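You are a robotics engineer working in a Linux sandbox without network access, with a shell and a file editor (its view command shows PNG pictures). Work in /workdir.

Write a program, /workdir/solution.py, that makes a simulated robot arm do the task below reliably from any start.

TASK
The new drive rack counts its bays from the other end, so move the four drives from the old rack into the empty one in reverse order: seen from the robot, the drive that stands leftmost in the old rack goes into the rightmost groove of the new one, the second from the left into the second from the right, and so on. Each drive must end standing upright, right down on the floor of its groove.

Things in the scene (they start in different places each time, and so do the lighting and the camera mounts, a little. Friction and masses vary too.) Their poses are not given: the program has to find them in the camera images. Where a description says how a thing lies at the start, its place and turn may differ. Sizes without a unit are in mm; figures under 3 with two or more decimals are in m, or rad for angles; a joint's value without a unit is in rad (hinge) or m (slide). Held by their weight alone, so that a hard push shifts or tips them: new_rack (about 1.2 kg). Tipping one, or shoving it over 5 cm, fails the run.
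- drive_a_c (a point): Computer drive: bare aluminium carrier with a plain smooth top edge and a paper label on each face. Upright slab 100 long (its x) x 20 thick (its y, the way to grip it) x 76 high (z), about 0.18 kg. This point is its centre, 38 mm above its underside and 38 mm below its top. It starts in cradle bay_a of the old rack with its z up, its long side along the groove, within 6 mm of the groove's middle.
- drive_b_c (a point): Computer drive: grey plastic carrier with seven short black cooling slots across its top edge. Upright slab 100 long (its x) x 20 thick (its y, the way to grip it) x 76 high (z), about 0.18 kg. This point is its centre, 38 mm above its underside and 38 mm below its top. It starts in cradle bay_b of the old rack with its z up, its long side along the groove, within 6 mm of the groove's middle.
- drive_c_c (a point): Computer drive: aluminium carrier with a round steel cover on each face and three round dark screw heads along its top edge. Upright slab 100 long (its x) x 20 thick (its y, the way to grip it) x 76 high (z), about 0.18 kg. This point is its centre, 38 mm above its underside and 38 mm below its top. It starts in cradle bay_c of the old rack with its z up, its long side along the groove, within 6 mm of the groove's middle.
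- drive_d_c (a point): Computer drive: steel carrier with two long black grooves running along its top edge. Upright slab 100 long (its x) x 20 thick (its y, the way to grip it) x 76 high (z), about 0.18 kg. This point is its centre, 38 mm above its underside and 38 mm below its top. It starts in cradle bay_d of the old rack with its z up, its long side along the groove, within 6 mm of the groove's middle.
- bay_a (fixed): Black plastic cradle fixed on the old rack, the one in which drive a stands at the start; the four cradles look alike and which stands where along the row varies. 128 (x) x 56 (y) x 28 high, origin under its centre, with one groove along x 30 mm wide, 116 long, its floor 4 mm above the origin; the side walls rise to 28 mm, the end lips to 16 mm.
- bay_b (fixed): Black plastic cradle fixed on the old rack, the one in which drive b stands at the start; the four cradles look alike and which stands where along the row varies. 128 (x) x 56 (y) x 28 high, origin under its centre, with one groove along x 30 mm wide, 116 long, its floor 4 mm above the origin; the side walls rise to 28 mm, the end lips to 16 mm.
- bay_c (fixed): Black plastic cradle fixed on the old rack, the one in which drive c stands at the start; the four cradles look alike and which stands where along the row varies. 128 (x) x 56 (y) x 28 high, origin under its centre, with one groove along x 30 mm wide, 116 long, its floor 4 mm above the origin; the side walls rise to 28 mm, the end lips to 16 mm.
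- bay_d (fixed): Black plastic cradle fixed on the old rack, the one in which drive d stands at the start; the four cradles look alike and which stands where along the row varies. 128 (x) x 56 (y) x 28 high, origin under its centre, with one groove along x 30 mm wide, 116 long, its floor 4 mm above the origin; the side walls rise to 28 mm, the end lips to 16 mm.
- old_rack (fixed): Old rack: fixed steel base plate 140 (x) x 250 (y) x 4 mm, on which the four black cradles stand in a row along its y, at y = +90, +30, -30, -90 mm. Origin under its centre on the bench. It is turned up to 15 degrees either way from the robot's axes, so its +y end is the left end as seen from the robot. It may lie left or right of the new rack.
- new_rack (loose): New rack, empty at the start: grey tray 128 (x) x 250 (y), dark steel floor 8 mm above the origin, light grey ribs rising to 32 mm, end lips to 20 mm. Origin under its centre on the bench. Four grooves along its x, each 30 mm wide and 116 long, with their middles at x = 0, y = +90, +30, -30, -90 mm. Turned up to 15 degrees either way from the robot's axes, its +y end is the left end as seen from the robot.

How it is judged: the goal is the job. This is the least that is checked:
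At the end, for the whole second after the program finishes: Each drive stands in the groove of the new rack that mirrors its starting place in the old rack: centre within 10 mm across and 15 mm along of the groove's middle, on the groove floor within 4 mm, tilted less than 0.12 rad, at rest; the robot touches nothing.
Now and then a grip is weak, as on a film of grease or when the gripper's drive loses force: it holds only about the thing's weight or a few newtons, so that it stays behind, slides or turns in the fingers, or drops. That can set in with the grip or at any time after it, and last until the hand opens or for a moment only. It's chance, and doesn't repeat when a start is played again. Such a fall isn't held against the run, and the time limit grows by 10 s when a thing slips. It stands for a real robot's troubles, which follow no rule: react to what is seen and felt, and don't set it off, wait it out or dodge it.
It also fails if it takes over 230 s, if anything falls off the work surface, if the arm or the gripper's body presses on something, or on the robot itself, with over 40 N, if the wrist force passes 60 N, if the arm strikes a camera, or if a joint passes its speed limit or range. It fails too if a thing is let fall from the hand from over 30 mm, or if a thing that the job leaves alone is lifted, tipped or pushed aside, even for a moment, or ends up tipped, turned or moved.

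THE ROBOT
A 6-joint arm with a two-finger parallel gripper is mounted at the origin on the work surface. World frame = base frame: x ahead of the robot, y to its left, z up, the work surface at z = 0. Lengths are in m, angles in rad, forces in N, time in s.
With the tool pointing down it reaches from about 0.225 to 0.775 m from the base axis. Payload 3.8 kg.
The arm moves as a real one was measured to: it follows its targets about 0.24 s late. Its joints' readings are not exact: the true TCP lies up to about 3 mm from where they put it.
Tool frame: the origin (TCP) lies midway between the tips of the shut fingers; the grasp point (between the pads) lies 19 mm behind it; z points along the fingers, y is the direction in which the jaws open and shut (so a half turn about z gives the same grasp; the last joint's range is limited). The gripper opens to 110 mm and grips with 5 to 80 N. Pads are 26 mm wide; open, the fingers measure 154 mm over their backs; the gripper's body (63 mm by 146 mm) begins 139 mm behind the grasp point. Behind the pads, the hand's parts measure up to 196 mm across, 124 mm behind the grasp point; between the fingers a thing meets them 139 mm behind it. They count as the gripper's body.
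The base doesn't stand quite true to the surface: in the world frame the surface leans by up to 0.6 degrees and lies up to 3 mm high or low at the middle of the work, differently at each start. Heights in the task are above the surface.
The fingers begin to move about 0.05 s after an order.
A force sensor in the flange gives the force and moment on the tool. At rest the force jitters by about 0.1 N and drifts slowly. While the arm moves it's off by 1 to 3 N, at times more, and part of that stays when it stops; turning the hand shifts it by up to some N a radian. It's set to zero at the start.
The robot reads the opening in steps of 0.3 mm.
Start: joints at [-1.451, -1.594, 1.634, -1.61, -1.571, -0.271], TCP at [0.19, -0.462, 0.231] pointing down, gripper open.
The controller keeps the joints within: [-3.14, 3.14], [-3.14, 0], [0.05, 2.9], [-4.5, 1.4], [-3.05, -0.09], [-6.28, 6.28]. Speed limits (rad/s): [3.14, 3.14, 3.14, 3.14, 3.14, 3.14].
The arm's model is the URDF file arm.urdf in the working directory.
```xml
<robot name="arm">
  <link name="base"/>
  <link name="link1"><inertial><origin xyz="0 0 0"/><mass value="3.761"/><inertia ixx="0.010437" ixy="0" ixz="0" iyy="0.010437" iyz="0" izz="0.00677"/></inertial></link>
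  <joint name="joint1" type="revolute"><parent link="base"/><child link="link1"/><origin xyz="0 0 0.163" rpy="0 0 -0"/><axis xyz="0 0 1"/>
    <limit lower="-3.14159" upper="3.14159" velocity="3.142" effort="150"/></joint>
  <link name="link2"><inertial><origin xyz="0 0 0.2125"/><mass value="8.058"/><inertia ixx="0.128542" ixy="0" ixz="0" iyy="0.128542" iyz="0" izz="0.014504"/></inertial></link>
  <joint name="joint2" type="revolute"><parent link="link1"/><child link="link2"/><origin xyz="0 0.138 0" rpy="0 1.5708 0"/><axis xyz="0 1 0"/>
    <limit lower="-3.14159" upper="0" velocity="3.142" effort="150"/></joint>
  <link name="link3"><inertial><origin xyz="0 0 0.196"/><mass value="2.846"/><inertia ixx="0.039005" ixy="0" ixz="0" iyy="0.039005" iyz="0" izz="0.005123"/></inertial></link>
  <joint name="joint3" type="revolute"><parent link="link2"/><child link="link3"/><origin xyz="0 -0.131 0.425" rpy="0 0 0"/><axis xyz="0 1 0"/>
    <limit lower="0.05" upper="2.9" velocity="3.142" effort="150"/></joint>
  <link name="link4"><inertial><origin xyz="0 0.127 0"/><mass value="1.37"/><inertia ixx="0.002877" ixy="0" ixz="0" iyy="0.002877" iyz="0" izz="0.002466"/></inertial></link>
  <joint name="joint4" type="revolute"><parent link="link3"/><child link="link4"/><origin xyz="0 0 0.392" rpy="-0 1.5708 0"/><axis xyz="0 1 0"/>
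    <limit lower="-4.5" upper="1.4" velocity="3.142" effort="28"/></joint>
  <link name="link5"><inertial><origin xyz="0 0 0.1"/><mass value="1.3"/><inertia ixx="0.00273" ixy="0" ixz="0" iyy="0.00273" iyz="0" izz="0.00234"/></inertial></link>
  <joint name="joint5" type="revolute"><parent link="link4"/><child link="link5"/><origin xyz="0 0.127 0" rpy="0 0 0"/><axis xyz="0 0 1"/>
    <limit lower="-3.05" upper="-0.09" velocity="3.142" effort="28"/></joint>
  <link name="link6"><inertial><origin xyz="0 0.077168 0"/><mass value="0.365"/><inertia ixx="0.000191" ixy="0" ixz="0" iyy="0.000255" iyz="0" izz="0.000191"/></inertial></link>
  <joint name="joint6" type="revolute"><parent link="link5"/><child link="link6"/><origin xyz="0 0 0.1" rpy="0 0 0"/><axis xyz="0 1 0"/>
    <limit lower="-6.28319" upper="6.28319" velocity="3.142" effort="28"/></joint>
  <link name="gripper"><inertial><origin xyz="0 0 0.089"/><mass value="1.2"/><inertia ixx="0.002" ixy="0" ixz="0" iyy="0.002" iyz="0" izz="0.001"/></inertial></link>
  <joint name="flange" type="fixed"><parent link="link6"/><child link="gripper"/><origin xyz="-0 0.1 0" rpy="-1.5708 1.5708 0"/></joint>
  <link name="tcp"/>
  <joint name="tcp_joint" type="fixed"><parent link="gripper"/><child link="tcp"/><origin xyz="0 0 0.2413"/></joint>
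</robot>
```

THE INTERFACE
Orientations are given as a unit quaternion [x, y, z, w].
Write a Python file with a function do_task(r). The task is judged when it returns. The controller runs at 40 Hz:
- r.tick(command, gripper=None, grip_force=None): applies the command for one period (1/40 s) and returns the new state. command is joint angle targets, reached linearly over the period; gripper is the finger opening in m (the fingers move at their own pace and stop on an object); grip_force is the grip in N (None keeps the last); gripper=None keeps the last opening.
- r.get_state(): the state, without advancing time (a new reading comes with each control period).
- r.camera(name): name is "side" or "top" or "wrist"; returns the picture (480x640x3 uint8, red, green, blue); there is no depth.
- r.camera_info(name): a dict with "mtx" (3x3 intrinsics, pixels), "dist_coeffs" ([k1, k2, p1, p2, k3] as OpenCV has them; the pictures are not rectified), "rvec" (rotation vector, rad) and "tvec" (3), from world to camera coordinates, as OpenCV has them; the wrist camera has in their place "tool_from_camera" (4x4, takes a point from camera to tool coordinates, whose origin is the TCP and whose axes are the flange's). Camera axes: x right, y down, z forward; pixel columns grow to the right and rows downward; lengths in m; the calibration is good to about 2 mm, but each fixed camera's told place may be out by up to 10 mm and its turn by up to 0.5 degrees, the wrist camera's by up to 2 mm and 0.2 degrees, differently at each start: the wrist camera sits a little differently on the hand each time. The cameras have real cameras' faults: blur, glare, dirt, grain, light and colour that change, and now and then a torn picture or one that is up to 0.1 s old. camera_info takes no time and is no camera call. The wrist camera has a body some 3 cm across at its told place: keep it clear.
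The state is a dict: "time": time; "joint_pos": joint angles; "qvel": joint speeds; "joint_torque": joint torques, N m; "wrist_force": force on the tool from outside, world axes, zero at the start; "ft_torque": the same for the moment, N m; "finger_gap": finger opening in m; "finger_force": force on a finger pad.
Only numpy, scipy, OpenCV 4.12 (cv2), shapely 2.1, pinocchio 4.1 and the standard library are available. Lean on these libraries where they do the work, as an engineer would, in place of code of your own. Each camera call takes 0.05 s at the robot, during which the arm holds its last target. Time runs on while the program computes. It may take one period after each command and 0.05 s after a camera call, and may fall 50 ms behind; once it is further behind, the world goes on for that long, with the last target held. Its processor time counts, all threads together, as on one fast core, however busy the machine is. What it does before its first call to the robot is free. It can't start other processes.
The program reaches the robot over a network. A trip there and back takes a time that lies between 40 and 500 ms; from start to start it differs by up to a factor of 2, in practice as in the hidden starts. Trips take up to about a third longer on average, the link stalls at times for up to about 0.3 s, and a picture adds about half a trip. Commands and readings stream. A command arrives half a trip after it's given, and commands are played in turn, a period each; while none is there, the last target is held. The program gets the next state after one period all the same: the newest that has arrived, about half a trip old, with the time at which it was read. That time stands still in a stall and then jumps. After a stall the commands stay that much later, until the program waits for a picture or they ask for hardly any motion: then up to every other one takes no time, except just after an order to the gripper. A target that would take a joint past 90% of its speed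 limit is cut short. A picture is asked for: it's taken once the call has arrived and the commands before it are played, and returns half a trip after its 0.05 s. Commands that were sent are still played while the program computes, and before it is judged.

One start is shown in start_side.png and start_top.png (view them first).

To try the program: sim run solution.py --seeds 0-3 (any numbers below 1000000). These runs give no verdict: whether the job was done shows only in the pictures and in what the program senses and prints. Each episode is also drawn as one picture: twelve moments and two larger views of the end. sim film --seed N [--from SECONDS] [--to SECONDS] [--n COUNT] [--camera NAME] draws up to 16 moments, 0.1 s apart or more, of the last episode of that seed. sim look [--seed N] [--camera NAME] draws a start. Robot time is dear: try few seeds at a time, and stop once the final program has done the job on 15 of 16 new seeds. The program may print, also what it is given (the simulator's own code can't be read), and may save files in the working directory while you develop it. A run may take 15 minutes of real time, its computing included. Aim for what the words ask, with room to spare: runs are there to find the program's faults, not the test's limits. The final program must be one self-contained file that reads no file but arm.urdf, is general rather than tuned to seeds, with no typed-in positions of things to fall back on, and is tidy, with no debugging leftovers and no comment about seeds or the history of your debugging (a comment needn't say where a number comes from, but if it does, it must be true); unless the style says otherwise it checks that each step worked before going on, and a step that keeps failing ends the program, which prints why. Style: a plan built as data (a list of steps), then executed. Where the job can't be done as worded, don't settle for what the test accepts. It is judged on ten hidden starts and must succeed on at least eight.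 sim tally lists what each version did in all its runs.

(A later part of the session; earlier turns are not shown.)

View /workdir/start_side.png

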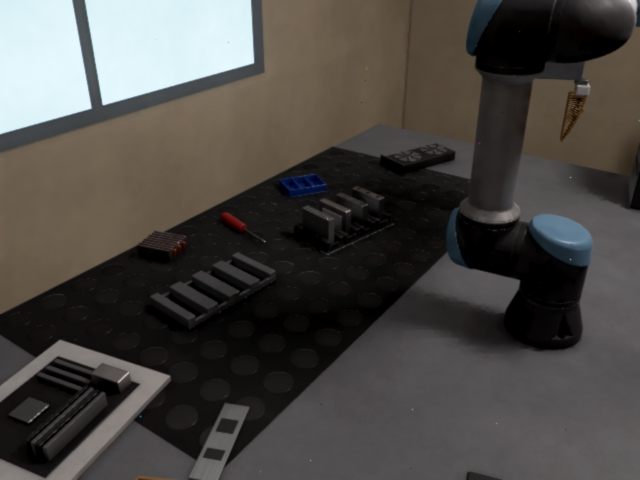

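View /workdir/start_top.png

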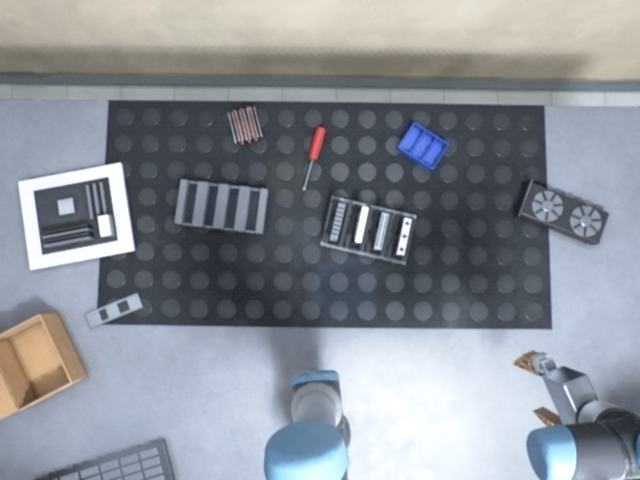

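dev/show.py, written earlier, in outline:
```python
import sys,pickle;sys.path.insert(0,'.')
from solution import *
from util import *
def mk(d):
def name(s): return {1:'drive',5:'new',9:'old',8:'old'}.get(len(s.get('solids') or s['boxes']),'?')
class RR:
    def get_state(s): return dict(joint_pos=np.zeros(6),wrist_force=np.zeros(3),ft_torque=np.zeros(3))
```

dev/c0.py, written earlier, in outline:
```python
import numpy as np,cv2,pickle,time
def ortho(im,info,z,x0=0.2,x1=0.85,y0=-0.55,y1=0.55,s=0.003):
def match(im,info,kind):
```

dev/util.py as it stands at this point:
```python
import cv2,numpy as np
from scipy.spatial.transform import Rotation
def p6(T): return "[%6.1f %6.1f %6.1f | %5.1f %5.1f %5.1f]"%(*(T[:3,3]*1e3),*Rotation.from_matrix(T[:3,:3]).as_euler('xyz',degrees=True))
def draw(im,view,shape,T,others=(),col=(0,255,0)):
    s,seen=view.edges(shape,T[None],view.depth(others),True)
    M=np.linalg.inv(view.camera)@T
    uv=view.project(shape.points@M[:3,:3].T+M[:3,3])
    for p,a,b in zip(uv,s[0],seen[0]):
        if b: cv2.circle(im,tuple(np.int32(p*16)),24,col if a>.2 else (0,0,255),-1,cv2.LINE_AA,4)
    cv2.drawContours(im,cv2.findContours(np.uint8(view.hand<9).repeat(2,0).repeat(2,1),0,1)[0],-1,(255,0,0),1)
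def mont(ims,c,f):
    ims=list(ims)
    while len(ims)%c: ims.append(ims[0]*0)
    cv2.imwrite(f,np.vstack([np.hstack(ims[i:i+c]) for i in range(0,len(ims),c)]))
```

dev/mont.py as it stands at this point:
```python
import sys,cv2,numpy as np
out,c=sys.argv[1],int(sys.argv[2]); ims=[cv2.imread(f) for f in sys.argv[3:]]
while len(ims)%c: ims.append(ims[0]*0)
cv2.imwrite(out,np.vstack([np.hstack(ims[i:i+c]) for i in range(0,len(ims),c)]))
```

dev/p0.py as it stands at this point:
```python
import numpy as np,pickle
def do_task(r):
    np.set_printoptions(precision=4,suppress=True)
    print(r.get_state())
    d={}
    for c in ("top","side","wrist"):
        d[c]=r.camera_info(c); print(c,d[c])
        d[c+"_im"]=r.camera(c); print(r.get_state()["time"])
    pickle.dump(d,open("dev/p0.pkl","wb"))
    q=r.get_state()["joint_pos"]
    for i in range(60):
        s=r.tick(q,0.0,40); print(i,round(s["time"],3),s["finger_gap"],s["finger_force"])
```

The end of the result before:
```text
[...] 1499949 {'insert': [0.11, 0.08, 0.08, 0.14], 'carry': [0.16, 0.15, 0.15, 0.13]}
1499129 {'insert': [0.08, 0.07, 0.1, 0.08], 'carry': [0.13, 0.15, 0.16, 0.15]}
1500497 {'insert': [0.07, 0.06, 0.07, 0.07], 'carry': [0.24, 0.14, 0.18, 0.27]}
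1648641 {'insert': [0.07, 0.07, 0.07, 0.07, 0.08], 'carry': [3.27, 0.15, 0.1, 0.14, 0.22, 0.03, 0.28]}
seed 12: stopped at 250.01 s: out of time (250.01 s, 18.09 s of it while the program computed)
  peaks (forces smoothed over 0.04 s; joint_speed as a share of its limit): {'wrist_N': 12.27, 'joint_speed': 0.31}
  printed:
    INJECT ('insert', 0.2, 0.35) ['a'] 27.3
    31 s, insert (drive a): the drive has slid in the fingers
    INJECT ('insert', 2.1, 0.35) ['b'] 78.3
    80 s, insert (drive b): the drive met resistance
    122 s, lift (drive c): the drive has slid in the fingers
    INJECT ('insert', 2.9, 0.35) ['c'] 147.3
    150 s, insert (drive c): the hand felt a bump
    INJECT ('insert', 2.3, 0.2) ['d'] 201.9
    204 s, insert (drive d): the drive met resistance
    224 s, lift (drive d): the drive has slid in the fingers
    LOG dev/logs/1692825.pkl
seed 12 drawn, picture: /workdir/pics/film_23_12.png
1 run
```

```bash
cd /workdir; cat > dev/sum.py <<'E'
from show import *
for n in sys.argv[1:]:
    L=load(n)
    print(' '.join('%s%s:%.1f'%(a[0],''.join(a[1]),b[3]-a[3]) for a,b in zip(L['steps'],L['steps'][1:])))
    N=[f for f in L['fits'] if name(f['shape'])=='new' and f['F'][2]>.42];last=None
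    for f in N[1:]:
        if last is None or abs(f['F'][0]-last)[:3,3].max()>.002: print(L['steps'][f['step']][3],p6(inv(N[1]['F'][0])@f['F'][0]));last=f['F'][0]
E
python3 dev/sum.py 1692825 1499949
```

```text
find_racks:0.9 survey_new_rack:6.5 survey_old_rack:5.8 locatea:0.0 gripa:5.6 lifta:2.3 carrya:5.9 inserta:4.0 recovera:3.2 locatea:5.0 gripa:5.3 lifta:2.5 carrya:0.0 inserta:7.4 set_downa:4.6 confirma:3.0 locateb:0.0 gripb:5.5 liftb:2.2 carryb:6.4 insertb:4.3 recoverb:3.0 locateb:8.3 gripb:5.7 liftb:2.2 carryb:0.0 insertb:5.4 set_downb:4.2 confirmb:3.0 locatec:0.0 gripc:6.0 liftc:3.3 recoverc:3.7 locatec:5.1 gripc:5.0 liftc:2.3 carryc:6.7 insertc:5.1 recoverc:3.0 locatec:8.3 gripc:5.7 liftc:2.2 carryc:0.0 insertc:7.3 set_downc:4.4 confirmc:3.0 located:0.0 gripd:6.4 liftd:2.3 carryd:7.4 insertd:4.3 recoverd:3.0 located:8.2 gripd:5.7 liftd:3.3 recoverd:3.2 located:5.0 gripd:5.3 liftd:2.3 carryd:0.0 insertd:5.3
0.9 [  -0.0    0.0    0.0 |   0.0   0.0  -0.0]
34.2083 [   9.4    2.1    0.0 |   0.0   0.0   5.2]
83.5 [  28.3    6.8    0.0 |   0.0   0.0   8.1]
168.725 [  55.6    6.3    0.0 |   0.0   0.0   3.8]
206.8333 [  67.0    3.5    0.0 |   0.0   0.0  -2.1]
find_racks:0.7 survey_new_rack:5.0 survey_old_rack:5.2 locatea:0.0 gripa:5.4 lifta:2.0 carrya:8.4 inserta:3.8 set_downa:3.3 confirma:2.6 locateb:0.0 gripb:6.4 liftb:2.0 carryb:7.8 insertb:3.6 set_downb:4.1 confirmb:2.7 located:0.0 gripd:6.0 liftd:2.0 carryd:7.0 insertd:3.8 set_downd:4.0 confirmd:2.7 locatec:0.0 gripc:5.4 liftc:2.0 carryc:5.8 insertc:3.7 set_downc:3.9 confirmc:2.7
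0.6583 [   0.0   -0.0   -0.0 |  -0.0   0.0  -0.0]
```

```bash
cd /workdir; sed -n '1,35p;285,520p' solution.py; awk 'length>105{print FILENAME": "FNR": "length}' solution.py; wc -l solution.py
```

```bash
cd /workdir; sed -n '520,900p' solution.py
```

```text
"""Move four drives from the old rack into the new one, in reverse order.

The top camera finds the racks roughly; box models fitted to the edges in wrist
pictures give the racks, the drives and the drive in the hand. A drive is drawn
out along its groove, carried low across the bench in front of the racks and
slid into its new groove, so it never hangs over another drive or far above a
support. The plan is a list of steps, each of which checks its own result.
"""
from collections import namedtuple
from contextlib import contextmanager
from functools import partial
from itertools import product

import cv2
import numpy as np
import pinocchio as pin
from scipy.optimize import differential_evolution, linear_sum_assignment
from scipy.spatial import ConvexHull
from scipy.spatial.transform import Rotation
from shapely import MultiPoint

cv2.setNumThreads(1)

# Sizes of the things (m).
DRIVE_HALF = np.array([0.050, 0.010, 0.038])
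GROOVE_Y = (0.09, 0.03, -0.03, -0.09)      # left to right, seen from the robot
FLOOR_Z, LIP_Z, RIB_Z = 0.008, 0.020, 0.032  # the same in both racks
RACK_HALF = np.array([0.070, 0.125, 0.0])
SIGNS = (-1, 1)


class Trouble(Exception):
    """A step did not have the result it should."""


            init=population, maxiter=rounds, tol=1e-3, mutation=(0.3, 0.8), polish=False,
            vectorized=True, updating="deferred", rng=rng)
        population = result.population
    best = result.x[:, None]
    score, strength = measure(best, True)
    return Fit(candidates(best)[0], score[0], strength[0])


# --------------------------------------------------------------------- arm

PERIOD = 1 / 40
DOWN = pose(pitch=np.pi)        # fingers down, camera on the side away from the base
OPEN_GAP = 0.044                # leaves the fingers room between neighbouring drives
REACH = (0.24, 0.76)            # distances from the base axis used for taking pictures
FIRM_GRIP, LIGHT_GRIP = 14.0, 6.0   # N; a drive that is pushed slides in the fingers, harming nothing
BUMP_FORCE = 8.0
JOINT_SPEED = 2.0


class Arm:
    """Straight guarded tool moves, the gripper and the wrist camera."""

    def __init__(self, robot):
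        self.model = pin.buildModelFromUrdf("arm.urdf")
        self.data = self.model.createData()
        self.frame = self.model.getFrameId("tcp")
        self.robot = robot
        self.state = robot.get_state()
        self.q = np.array(self.state["joint_pos"])
        self.width = None           # width of what is being held
        self.free_force = self.force    # the sensor's drifting reading when nothing is touched
        self.guarded = True
        self.slack = 0              # periods for which the grip has been without force

    def forward(self, q):
        pin.framesForwardKinematics(self.model, self.data, np.asarray(q))
        return self.data.oMf[self.frame].homogeneous.copy()

    def inverse(self, T, q):
        for _ in range(20):
            error = pin.log6(pin.SE3(inv(self.forward(q)) @ T)).vector
            if abs(error).max() < 1e-6:
                margin = np.minimum(q - self.model.lowerPositionLimit, self.model.upperPositionLimit - q)
                if margin.min() > 0.03:
                    return q
                break
            jacobian = pin.computeFrameJacobian(self.model, self.data, q, self.frame, pin.LOCAL)
            q = q + np.linalg.lstsq(jacobian, error, rcond=1e-3)[0]
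        raise Trouble("the pose is out of reach")

    @property
    def target(self):
        return self.forward(self.q)

    @property
    def tool(self):
        return self.forward(self.state["joint_pos"])

    @property
    def force(self):
        return np.array(self.state["wrist_force"])

    @property
    def gap(self):
        return self.state["finger_gap"]

    @property
    def load(self):
        return self.force - self.free_force

    @contextmanager
    def touching(self):
        """Contact is expected inside this block."""
        guarded, self.guarded = self.guarded, False
        try:
            yield
        finally:
            self.guarded = guarded

    def tick(self, **gripper):
        self.state = self.robot.tick(self.q, **gripper)
        if self.width and self.gap < self.width - 0.005:
            self.width = None
            raise Trouble("the drive slipped out of the fingers")
        if self.guarded:
            self.slack = self.slack + 1 if self.width and self.state["finger_force"] < 2.5 else 0
            if self.slack > 8:
                raise Trouble("the grip has lost its force")
            self.free_force += np.clip(self.load, -4, 4) * PERIOD
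            if np.linalg.norm(self.load) > BUMP_FORCE:
                if not self.width:
                    with self.touching():
                        self.move(pose(z=0.003) @ self.tool, 0.3)
                        self.wait(1.0)
                raise Trouble("the hand felt a bump")

    def move(self, goal, speed, max_moment=np.inf):
        """Move in a straight line at the given mean speed, starting and ending gently.

        A limit on the change of the wrist moment catches side pushes too light to show as a force.
        """
        start, path = self.target, [self.q]
        shift = goal[:3, 3] - start[:3, 3]
        turn = pin.log3(goal[:3, :3] @ start[:3, :3].T)
        count = int((max(np.linalg.norm(shift) / speed, np.linalg.norm(turn) / 0.7) + 0.3) / PERIOD)
        for u in (1 - np.cos(np.pi * np.arange(1, count + 1) / count)) / 2:
            point = pin.SE3(pin.exp3(u * turn) @ start[:3, :3], start[:3, 3] + u * shift)
            path.append(self.inverse(point.homogeneous, path[-1]))
        stretch = int(abs(np.diff(path, axis=0)).max() / (JOINT_SPEED * PERIOD)) + 1
        moment, resisted = np.array(self.state["ft_torque"]), 0
        for a, b in zip(path, path[1:]):
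            for q in np.linspace(a, b, stretch + 1)[1:]:
                self.q = q
                self.tick()
                change = np.linalg.norm((self.state["ft_torque"] - moment)[:2])
                resisted = resisted + 1 if change > max_moment else 0
                if resisted > 2:
                    raise Trouble("the drive met resistance")

    def wait(self, seconds):
        for _ in range(round(seconds / PERIOD)):
            self.tick()

    def settle(self):
        for _ in range(round(2 / PERIOD)):
            self.tick()
            if abs(self.tool - self.target)[:3, 3].max() < 0.001 or self.load[2] > BUMP_FORCE:
                return

    def fingers(self, gap, force=None):
        """Order an opening and wait until the fingers have reached it or stopped on something."""
        self.tick(gripper=gap, grip_force=force)
        pressing = 0
        for _ in range(round(2.5 / PERIOD)):
            self.tick()
            pressing = pressing + 1 if gap < self.gap and self.state["finger_force"] > 0.3 else 0
            if abs(self.gap - gap) < 0.002 or pressing > 12:
                return

    def look(self, pause=0.6):
        self.wait(pause)
        image = self.robot.camera("wrist")
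        self.tick()
        return View(image, self.robot.camera_info("wrist"), self.tool, self.gap)


# --------------------------------------------------------------------- job

GRASP = pose(z=DRIVE_HALF[2] - 0.046) @ DOWN    # fingertips 46 mm below the drive's top
HOVER_Z = 0.125                 # fingertips well above a standing drive
SEARCH_Z = 0.23
CROSS_Z = LIP_Z + 0.008         # underside of a drive as it crosses an end lip
CARRY_Z = 0.012                 # underside of a drive above the open bench
DOOR_X = -0.14                  # centre of a drive just outside its groove
SILL_X = -0.10                  # the same with its front end just past the lip
GOOD_FIT = 0.32                 # least mean edge strength of a believable fit
GOOD_EDGE = 0.25                # the same for a single edge


def at_height(T, z):
    return pose(z=z - T[2, 3]) @ T


def upright(T):
    return pose(*T[:3, 3], yaw=yaw_of(T))


def best(fits):
    return max(fits, key=lambda found: found.score)


def nearest_groove(rack, T):
    return int(np.argmin(abs((inv(rack) @ T)[1, 3] - np.array(GROOVE_Y))))


def over_groove(rack, groove, x):
    """Pose of a drive at x along a groove, high enough to cross the end lips."""
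    return seat(rack, groove) @ pose(x, 0, CROSS_Z - FLOOR_Z)


def lay_on_rack(rack, candidates):
    """Shift poses of a drive in line with a groove up or down until it touches floor, lip or bench."""
    T = inv(rack) @ candidates
    underside = np.array([(x, 0, -DRIVE_HALF[2], 1) for x in np.linspace(-1, 1, 41) * DRIVE_HALF[0]])
    x, z = abs(T[:, 0] @ underside.T), T[:, 2] @ underside.T
    T[:, 2, 3] += (np.select([x < 0.058, x < 0.064], [FLOOR_Z, LIP_Z], 0) - z).max(1)
    return rack @ T


class Drive:
    def __init__(self, name, bay, T):
        self.name = name
        self.shape, self.shape_in_hand = drive_shape(name), drive_shape(name, in_hand=True)
        self.bay, self.groove = bay, len(GROOVE_Y) - 1 - bay
        self.pose = T
        self.status = "seen"    # or "moved", "lost", "seated"


class Job:
    """What is known of the scene, and the steps that act on it."""

    def __init__(self, robot):
        self.robot = robot
        self.arm = Arm(robot)
        self.old = self.new = None
        self.drives = []        # in the order of their bays
        self.held = None        # pose of the held drive in the tool frame

    # The scene.

    def things(self, without=None):
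        return ([(OLD_RACK, self.old), (NEW_RACK, self.new)] +
                [(drive.shape, drive.pose) for drive in self.drives if drive is not without])

    def bench_z(self, T):
        """Height of the bench under a pose, interpolated between the racks."""
        span = self.new[:3, 3] - self.old[:3, 3]
        share = (T[:2, 3] - self.old[:2, 3]) @ span[:2] / (span[:2] @ span[:2])
        return self.old[2, 3] + share * span[2]

    def rack_under(self, T, margin=0.0):
        for rack in (self.new, self.old):
            if footprint(corners(T)).distance(footprint(corners(rack, RACK_HALF))) <= margin:
                return rack
        return None

    def resting_pose(self, T):
        """Where an upright drive meets a support if lowered from this pose."""
        rack = self.rack_under(T)
        if rack is None:
            return at_height(upright(T), self.bench_z(T) + DRIVE_HALF[2])
        x, y = (inv(rack) @ T)[:2, 3]
        support = apply(rack, np.array([x, y, FLOOR_Z if abs(x) < 0.012 else LIP_Z]))
        return at_height(upright(T), support[2] + DRIVE_HALF[2])

    def route(self, start, goal):
solution.py: 118: 106
solution.py: 600: 106
844 solution.py
```

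```text
    def route(self, start, goal):
        """Way points across the bench, round the near side of the racks."""
        racks = [corners(rack, RACK_HALF) for rack in (self.old, self.new)]
        lane = np.vstack(racks)[:, 0].min() - 0.075
        first, last = (pose(min(0, lane - T[0, 3])) @ T for T in (start, goal))
        for clearance, vias in product((0.015, 0.003), ([], [first], [last], [first, last])):
            way = [start, *vias, goal]
            if all(footprint(corners(a), corners(b)).distance(footprint(rack)) > clearance
                   for a, b in zip(way, way[1:]) for rack in racks):
                return [at_height(T, self.bench_z(T) + CARRY_Z + DRIVE_HALF[2]) for T in way]
        raise Trouble("there is no free way to the new rack")

    # Looking.

    def hover(self, T, x=0.0, y=0.0, z=HOVER_Z):
        """Take the empty hand to above a point given in the frame of T."""
        arm = self.arm
        if arm.target[2, 3] < HOVER_Z - 0.001:
            arm.move(at_height(arm.target, HOVER_Z), 0.12)
        goal = at_height(upright(T) @ pose(x, y) @ DOWN, z)
        radius = np.linalg.norm(goal[:2, 3])
        goal[:2, 3] *= np.clip(radius, *REACH) / radius
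        arm.move(goal, 0.25)

    def look_from(self, *place):
        self.hover(*place)
        return self.arm.look()

    def stereo(self, T):
        return [self.look_from(T, x, y, 0.14) for x, y in ((-0.065, 0.06), (-0.045, -0.01))]

    def refit_new_rack(self, views):
        """Follow the loose rack and the drives in it, should it have been nudged."""
        others = [(drive.shape, drive.pose) for drive in self.drives]
        found = best(fit(NEW_RACK, views, self.new, spread, others) for spread in
                     ((0.002, 0.002, 0, 0, 0, 0.012), (0.025, 0.02, 0, 0, 0, 0.15)))
        if found.strength < GOOD_FIT:
            found = fit(NEW_RACK, views, self.new, (0.05, 0.028, 0, 0, 0, 0.5), others, effort=4)
        if found.strength < GOOD_FIT:
            raise Trouble("the new rack is not clearly seen")
        for drive in self.drives:
            if drive.status == "seated":
                drive.pose = found.pose @ inv(self.new) @ drive.pose
        self.new = found.pose

    def fit_in_hand(self, drive, view, spread):
        """Fit of the held drive, and whether its front and its rear end show where that puts them."""
        shape = drive.shape_in_hand
        found = fit(shape, [view], view.tool @ self.held, (*spread, 0, 0, 0))
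        (strength,), (seen,) = view.edges(shape, found.pose[None], view.hand, sharp=True)
        ends = [seen & (shape.face_a[:, 2] > 0) & (shape.face_b[:, 0] == end) for end in (1, -1)]
        return found, *(strength[end].sum() > GOOD_EDGE * end.sum() for end in ends)

    def check_hold(self, drive):
        """See that the drive sits in the hand as it did when gripped. Returns the view."""
        for pause in (0.6, 0.1):
            view = self.arm.look(pause)
            found, front, rear = self.fit_in_hand(drive, view, (0.0005, 0.0008, 0.001))
            if front and not rear:
                other, *ends = self.fit_in_hand(drive, view, (0.008, 0.0008, 0.025))
                if all(ends) and other.score > found.score + 0.02:
                    found = other
            if front and np.linalg.norm((found.pose - view.tool @ self.held)[:3, 3]) < 0.005:
                drive.pose = found.pose
                return view
        raise Trouble("the drive has slid in the fingers")

    def fit_standing(self, drive, views, guess, reach, effort=2):
        """Fit of a drive that stands level, or rests on an end lip, or leans on a groove's side."""
        others, rack = self.things(drive), self.rack_under(guess, reach)
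        across, turn = (reach / 2, 6 * reach) if self.rack_under(guess) is None else (0.01, 0.12)
        level = best(fit(drive.shape, views, guess, spread, others, effort=effort) for spread in
                     ((0.012, 0.006, 0.003, 0, 0, 0.07), (reach, across, 0.022, 0, 0, turn)))
        if rack is None:
            return level
        lane = seat(rack, nearest_groove(rack, guess))
        pitched = fit(drive.shape, views, lane @ pose((inv(rack) @ guess)[0, 3]),
                      (reach, 0.007, 0, 0, 0.5, 0.08), others, partial(lay_on_rack, rack), effort)
        leaning = best(fit(drive.shape, views, lane @ pose(0, -0.0075 * s, 0.001, roll=0.35 * s),
                           (0.009, 0.002, 0.002, 0.05, 0, 0.02), others) for s in SIGNS)
        return best([level] + [found for found in (pitched, leaning) if found.score > level.score + 0.03])

    def judge(self, drive, found):
        """Take over a fit of a free-standing drive and note whether it is seated in its groove."""
        if found.strength < GOOD_FIT:
            drive.status = "lost"
            return
        error = inv(seat(self.new, drive.groove)) @ found.pose
        seated = (abs(error[:3, 3]) < (0.009, 0.0065, 0.004)).all() and tilt_of(error) < 0.07
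        drive.pose, drive.status = found.pose, "seated" if seated else "seen"

    def check_seats(self, drives, views):
        self.refit_new_rack(views)
        for drive in drives:
            self.judge(drive, self.fit_standing(drive, views, seat(self.new, drive.groove), 0.02, 1))
            if drive.status != "seated":
                drive.status = "moved"
                raise Trouble(f"drive {drive.name} is not seen to be seated")

    # Handling.

    def move_drive(self, T, speed, max_moment=np.inf):
        """Take the held drive's centre to T, with the hand square to T."""
        self.arm.move(T @ DOWN @ pose(*-self.held[:3, 3]), speed, max_moment)

    def feel_down(self, reach):
        """Creep down until the drive is felt to be supported; says whether it was."""
        arm = self.arm
        arm.settle()
        start, supported = arm.target, 0
        for depth in np.arange(0, reach + 0.003, 0.003 * PERIOD):
            supported = supported + 1 if arm.load[2] > 2.2 else 0
            if supported > 5:
                return True
            arm.q = arm.inverse(pose(z=-min(depth, reach)) @ start, arm.q)
            arm.tick()
        return False

    def let_go(self, drive):
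        arm = self.arm
        drive.pose = arm.target @ self.held
        arm.width = self.held = None
        with arm.touching():
            for opening in np.linspace(arm.gap, arm.gap + 0.006, 12):
                arm.tick(gripper=opening)
            arm.fingers(OPEN_GAP, FIRM_GRIP)
        if arm.gap < OPEN_GAP - 0.004:
            raise Trouble("the fingers did not open")

    # The steps of the plan.

    def find_racks(self):
        self.old, self.new, match = find_racks(self.robot.camera("top"), self.robot.camera_info("top"))
        if match < 0.5:
            raise Trouble("the top camera does not show both racks")
        self.arm.tick(gripper=OPEN_GAP, grip_force=FIRM_GRIP)

    def survey_new_rack(self):
        views = [self.look_from(self.new, -0.05, y) for y in (-0.02, 0.06)]
        found = fit(NEW_RACK, views, self.new, (0.03, 0.03, 0.012, 0, 0, 0.08), effort=2)
        found = fit(NEW_RACK, views, found.pose, (0.002, 0.002, 0.003, 0.012, 0.012, 0.01))
        if found.strength < GOOD_FIT:
            raise Trouble("the new rack is not clearly seen")
        self.new = found.pose

    def survey_old_rack(self):
        views = [self.look_from(self.old, -0.06, y, 0.14) for y in (-0.01, 0.055)]
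        fits = [[fit(shape, views, seat(self.old, bay), (0.03, 0.028, 0.012, 0, 0, 0.1))
                 for shape in map(drive_shape, DRIVE_TOPS)] for bay in range(len(GROOVE_Y))]
        pairs = zip(*linear_sum_assignment([[-found.score for found in row] for row in fits]))
        self.drives = []
        for bay, kind in pairs:
            if fits[bay][kind].strength < GOOD_FIT:
                raise Trouble(f"the drive in bay {bay + 1} is not clearly seen")
            self.drives.append(Drive(list(DRIVE_TOPS)[kind], bay, fits[bay][kind].pose))
        x, y = np.mean([drive.pose[:2, 3] for drive in self.drives], 0)
        z = np.median([drive.pose[2, 3] for drive in self.drives])
        self.old = pose(x, y, z - FLOOR_Z - DRIVE_HALF[2],
                        yaw=np.mean([yaw_of(drive.pose) for drive in self.drives]))
        self.old = fit(OLD_RACK, views, self.old, (0.006, 0.003, 0, 0, 0, 0.03), self.things()).pose
        for drive in self.drives:
            drive.pose = fit(drive.shape, views, at_height(drive.pose, z),
                             (0.003, 0.003, 0.001, 0, 0, 0.02), self.things(drive)).pose

    def locate(self, drive):
        """Find a drive again that is not where it was last seen."""
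        if drive.status == "seen":
            return
        guess, views = self.resting_pose(drive.pose), []
        if drive.status == "lost":
            views.append(self.look_from(guess, -0.02, -0.015, SEARCH_Z))
            guess = self.resting_pose(self.fit_standing(drive, views, guess, 0.11, effort=4).pose)
        views += self.stereo(guess)
        if self.rack_under(guess, 0.01) is self.new:
            self.refit_new_rack(views)
        found = self.fit_standing(drive, views, guess, 0.05)
        self.judge(drive, found)
        if drive.status == "lost":
            raise Trouble("the drive is not seen standing where it was left")
        if np.linalg.norm((found.pose - guess)[:2, 3]) > 0.03:
            drive.status = "moved"
            raise Trouble("the drive is at the edge of the view")

    def grip(self, drive):
        arm = self.arm
        grasp = drive.pose @ GRASP
        drive.status = "moved"
        arm.move(grasp @ pose(z=-0.085), 0.25)
        arm.wait(0.2)
        arm.move(grasp, 0.07)
        arm.wait(0.4)
        self.held = inv(GRASP)
        with arm.touching():
            arm.fingers(0.0, FIRM_GRIP)
        if abs(arm.gap - 2 * DRIVE_HALF[1]) > 0.004:
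            raise Trouble(f"the fingers closed to {arm.gap * 1000:.0f} mm")
        arm.width = arm.gap
        for _ in range(2):
            view = arm.look(0)
            found, front, _ = self.fit_in_hand(drive, view, (0.004, 0.004, 0.003))
            if front:
                self.held = inv(view.tool) @ found.pose
                return
        raise Trouble("the drive is not seen in the hand where it should be")

    def lift(self, drive):
        rack = self.rack_under(drive.pose, 0.01)
        if rack is None:
            goal = pose(z=CARRY_Z) @ upright(drive.pose)
        else:
            goal = over_groove(rack, nearest_groove(rack, drive.pose), (inv(rack) @ drive.pose)[0, 3])
        self.move_drive(goal, 0.04)
        self.check_hold(drive)

    def carry(self, drive):
        """Bring the drive in line with its groove."""
        start, rack = upright(drive.pose), self.rack_under(drive.pose, 0.01)
        if rack is self.new and nearest_groove(rack, start) == drive.groove:
            return
        if rack is not None:
            start = over_groove(rack, nearest_groove(rack, start), DOOR_X)
            self.move_drive(start, 0.10)
        door = over_groove(self.new, drive.groove, DOOR_X)
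        for point in [*self.route(start, door), door]:
            self.move_drive(point, 0.16)
        self.refit_new_rack([self.check_hold(drive)])

    def insert(self, drive):
        """Enter in two checked stages: the rack slides easily, and a sunken drive would push it."""
        start = (inv(self.new) @ drive.pose)[0, 3]
        self.move_drive(over_groove(self.new, drive.groove, start), 0.04)
        if start < SILL_X - 0.005:
            self.move_drive(over_groove(self.new, drive.groove, SILL_X), 0.06)
            self.refit_new_rack([self.check_hold(drive)])
        self.move_drive(over_groove(self.new, drive.groove, 0), 0.032, max_moment=0.22)
        self.check_hold(drive)

    def set_down(self, drive):
        with self.arm.touching():
            self.move_drive(seat(self.new, drive.groove) @ pose(z=0.0025), 0.03)
            self.arm.tick(grip_force=LIGHT_GRIP)
            if not self.feel_down(0.006):
                raise Trouble("the groove's floor was not felt")
        self.let_go(drive)

    def confirm(self, drive):
        self.check_seats([drive], [self.look_from(seat(self.new, drive.groove), -0.055, 0.02)])

    def inspect(self):
        self.check_seats(self.drives, self.stereo(self.new))
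        for drive in self.drives:
            error = inv(seat(self.new, drive.groove)) @ drive.pose
            x, y, z = error[:3, 3] * 1000
            print(f"drive {drive.name}: bay {drive.bay + 1} -> groove {drive.groove + 1}, {x:+.1f} mm "
                  f"along, {y:+.1f} across, {z:+.1f} up, tilt {tilt_of(error):.2f} rad")

    def recover(self, drive):
        """After trouble: stand the drive down where it is, and free the hand."""
        arm = self.arm
        if self.held is None:
            return
        arm.width = None
        noticed = arm.tool @ self.held
        left_behind = noticed @ pose(np.clip((inv(noticed) @ drive.pose)[0, 3], -0.03, 0.03))
        moving = np.linalg.norm((arm.target - arm.tool)[:2, 3]) > 0.01
        with arm.touching():
            arm.wait(0.8)
            empty = arm.gap < 0.015
            if empty:
                drive.pose, self.held = left_behind, None
                arm.move(at_height(arm.target, HOVER_Z), 0.12)
                arm.fingers(OPEN_GAP)
            else:
                rest = self.resting_pose(arm.target @ self.held) @ GRASP
                arm.tick(grip_force=LIGHT_GRIP)
                arm.move(at_height(arm.target, min(rest[2, 3], arm.target[2, 3])), 0.02)
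                arm.wait(0.5)
                self.let_go(drive)
        if empty or moving:
            drive.status = "lost"


# -------------------------------------------------------------------- plan

Step = namedtuple("Step", "action bay resume")  # resume: index of the step to go on from after trouble
TRANSFER = (Job.locate, Job.grip, Job.lift, Job.carry, Job.insert, Job.set_down, Job.confirm)
MAX_TRIES = 5


def build_plan():
    plan = [Step(Job.find_racks, None, 0), Step(Job.survey_new_rack, None, 1),
            Step(Job.survey_old_rack, None, 2)]
    first_transfer = len(plan)
    for bay in range(len(GROOVE_Y)):
        plan += [Step(action, bay, len(plan)) for action in TRANSFER]
    return plan + [Step(Job.inspect, None, first_transfer)]


def execute(plan, job):
    failures, index = [0] * len(plan), 0
    while index < len(plan):
        step = plan[index]
        drive = None if step.bay is None else job.drives[step.bay]
        try:
            if drive is None:
                step.action(job)
            elif drive.status != "seated":
                step.action(job, drive)
            index += 1
        except Trouble as trouble:
            label = step.action.__name__ + (f" (drive {drive.name})" if drive else "")
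            print(f"{job.arm.state['time']:.0f} s, {label}: {trouble}")
            job.recover(drive)
            failures[index] += 1
            if failures[index] == MAX_TRIES:
                raise Trouble(f"{label} failed {MAX_TRIES} times: {trouble}") from None
            index = step.resume


def do_task(r):
    try:
        execute(build_plan(), Job(r))
        print("Done: all four drives stand in the new rack, in reverse order.")
    except Trouble as trouble:
        print(f"Stopped: {trouble}")
```

```bash
cd /workdir; for s in $(seq 20 43); do sim look --seed $s --camera top; done | sed 's/picture: //' > dev/looks.txt
cat > dev/t7.py <<'E'
from c0 import *
from util import mont
d=pickle.load(open('dev/p0.pkl','rb'));I=[]
for f in open('dev/looks.txt').read().split():
    im=cv2.imread(f);n=match(im,d['top'],'new');o=[c for c in match(im,d['top'],'old') if np.hypot(*(c[1:3]-n[0,1:3]))>.22]
    print('new %.2f %.2f'%(n[0,0],n[1,0]),n[0,1:].round(2),'old %.2f %.2f'%(o[0][0],o[1][0] if len(o)>1 else 0),o[0][1:].round(2))
    I.append(im[90:370,70:570])
mont(I,4,'dev/m.png')
E
python3 dev/t7.py
```

View /workdir/dev/m.png

```text
new 0.88 0.69 [0.46 0.21 0.21] old 0.84 0.69 [ 0.65 -0.1   0.  ]
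new 0.91 0.70 [ 0.57 -0.18 -0.21] old 0.68 0.51 [ 0.62  0.11 -0.21]
new 0.74 0.63 [0.58 0.25 0.16] old 0.69 0.57 [ 0.46 -0.21  0.1 ]
new 0.82 0.67 [ 0.57 -0.25 -0.21] old 0.75 0.67 [ 0.62  0.21 -0.21]
new 0.78 0.63 [ 0.56  0.27 -0.26] old 0.70 0.56 [ 0.51 -0.11 -0.05]
new 0.90 0.73 [ 0.42 -0.26  0.16] old 0.69 0.61 [0.51 0.05 0.  ]
new 0.88 0.66 [ 0.67 -0.22 -0.21] old 0.76 0.62 [0.5  0.29 0.05]
new 0.86 0.69 [ 0.7   0.17 -0.21] old 0.72 0.61 [ 0.63 -0.13 -0.16]
new 0.91 0.74 [ 0.39 -0.14  0.21] old 0.71 0.59 [ 0.58  0.25 -0.26]
new 0.88 0.73 [ 0.45 -0.16 -0.05] old 0.80 0.59 [ 0.4  0.3 -0.1]
new 0.89 0.73 [ 0.68 -0.17 -0.16] old 0.68 0.61 [0.48 0.27 0.05]
new 0.91 0.71 [ 0.62  0.16 -0.21] old 0.79 0.63 [ 0.6  -0.15 -0.05]
new 0.67 0.59 [0.43 0.3  0.1 ] old 0.76 0.65 [ 0.65 -0.23 -0.1 ]
new 0.86 0.71 [ 0.57  0.2  -0.05] old 0.77 0.67 [ 0.57 -0.2  -0.16]
new 0.85 0.69 [ 0.54 -0.16  0.16] old 0.68 0.57 [0.5  0.22 0.05]
new 0.88 0.74 [0.45 0.1  0.21] old 0.76 0.60 [ 0.6  -0.21  0.21]
new 0.87 0.68 [ 0.57 -0.16  0.16] old 0.71 0.63 [ 0.51  0.22 -0.1 ]
new 0.86 0.71 [ 0.6   0.29 -0.21] old 0.71 0.56 [ 0.54 -0.17  0.05]
new 0.86 0.71 [ 0.56 -0.16 -0.05] old 0.72 0.59 [0.69 0.13 0.  ]
new 0.76 0.62 [ 0.59  0.18 -0.16] old 0.62 0.58 [ 0.47 -0.23 -0.1 ]
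new 0.89 0.73 [ 0.57  0.2  -0.1 ] old 0.79 0.65 [ 0.56 -0.17 -0.26]
new 0.88 0.73 [ 0.61 -0.29  0.05] old 0.69 0.59 [0.72 0.11 0.16]
new 0.87 0.70 [ 0.52 -0.12  0.1 ] old 0.77 0.68 [0.63 0.28 0.05]
new 0.88 0.72 [ 0.56 -0.2  -0.16] old 0.79 0.67 [0.58 0.18 0.16]
```

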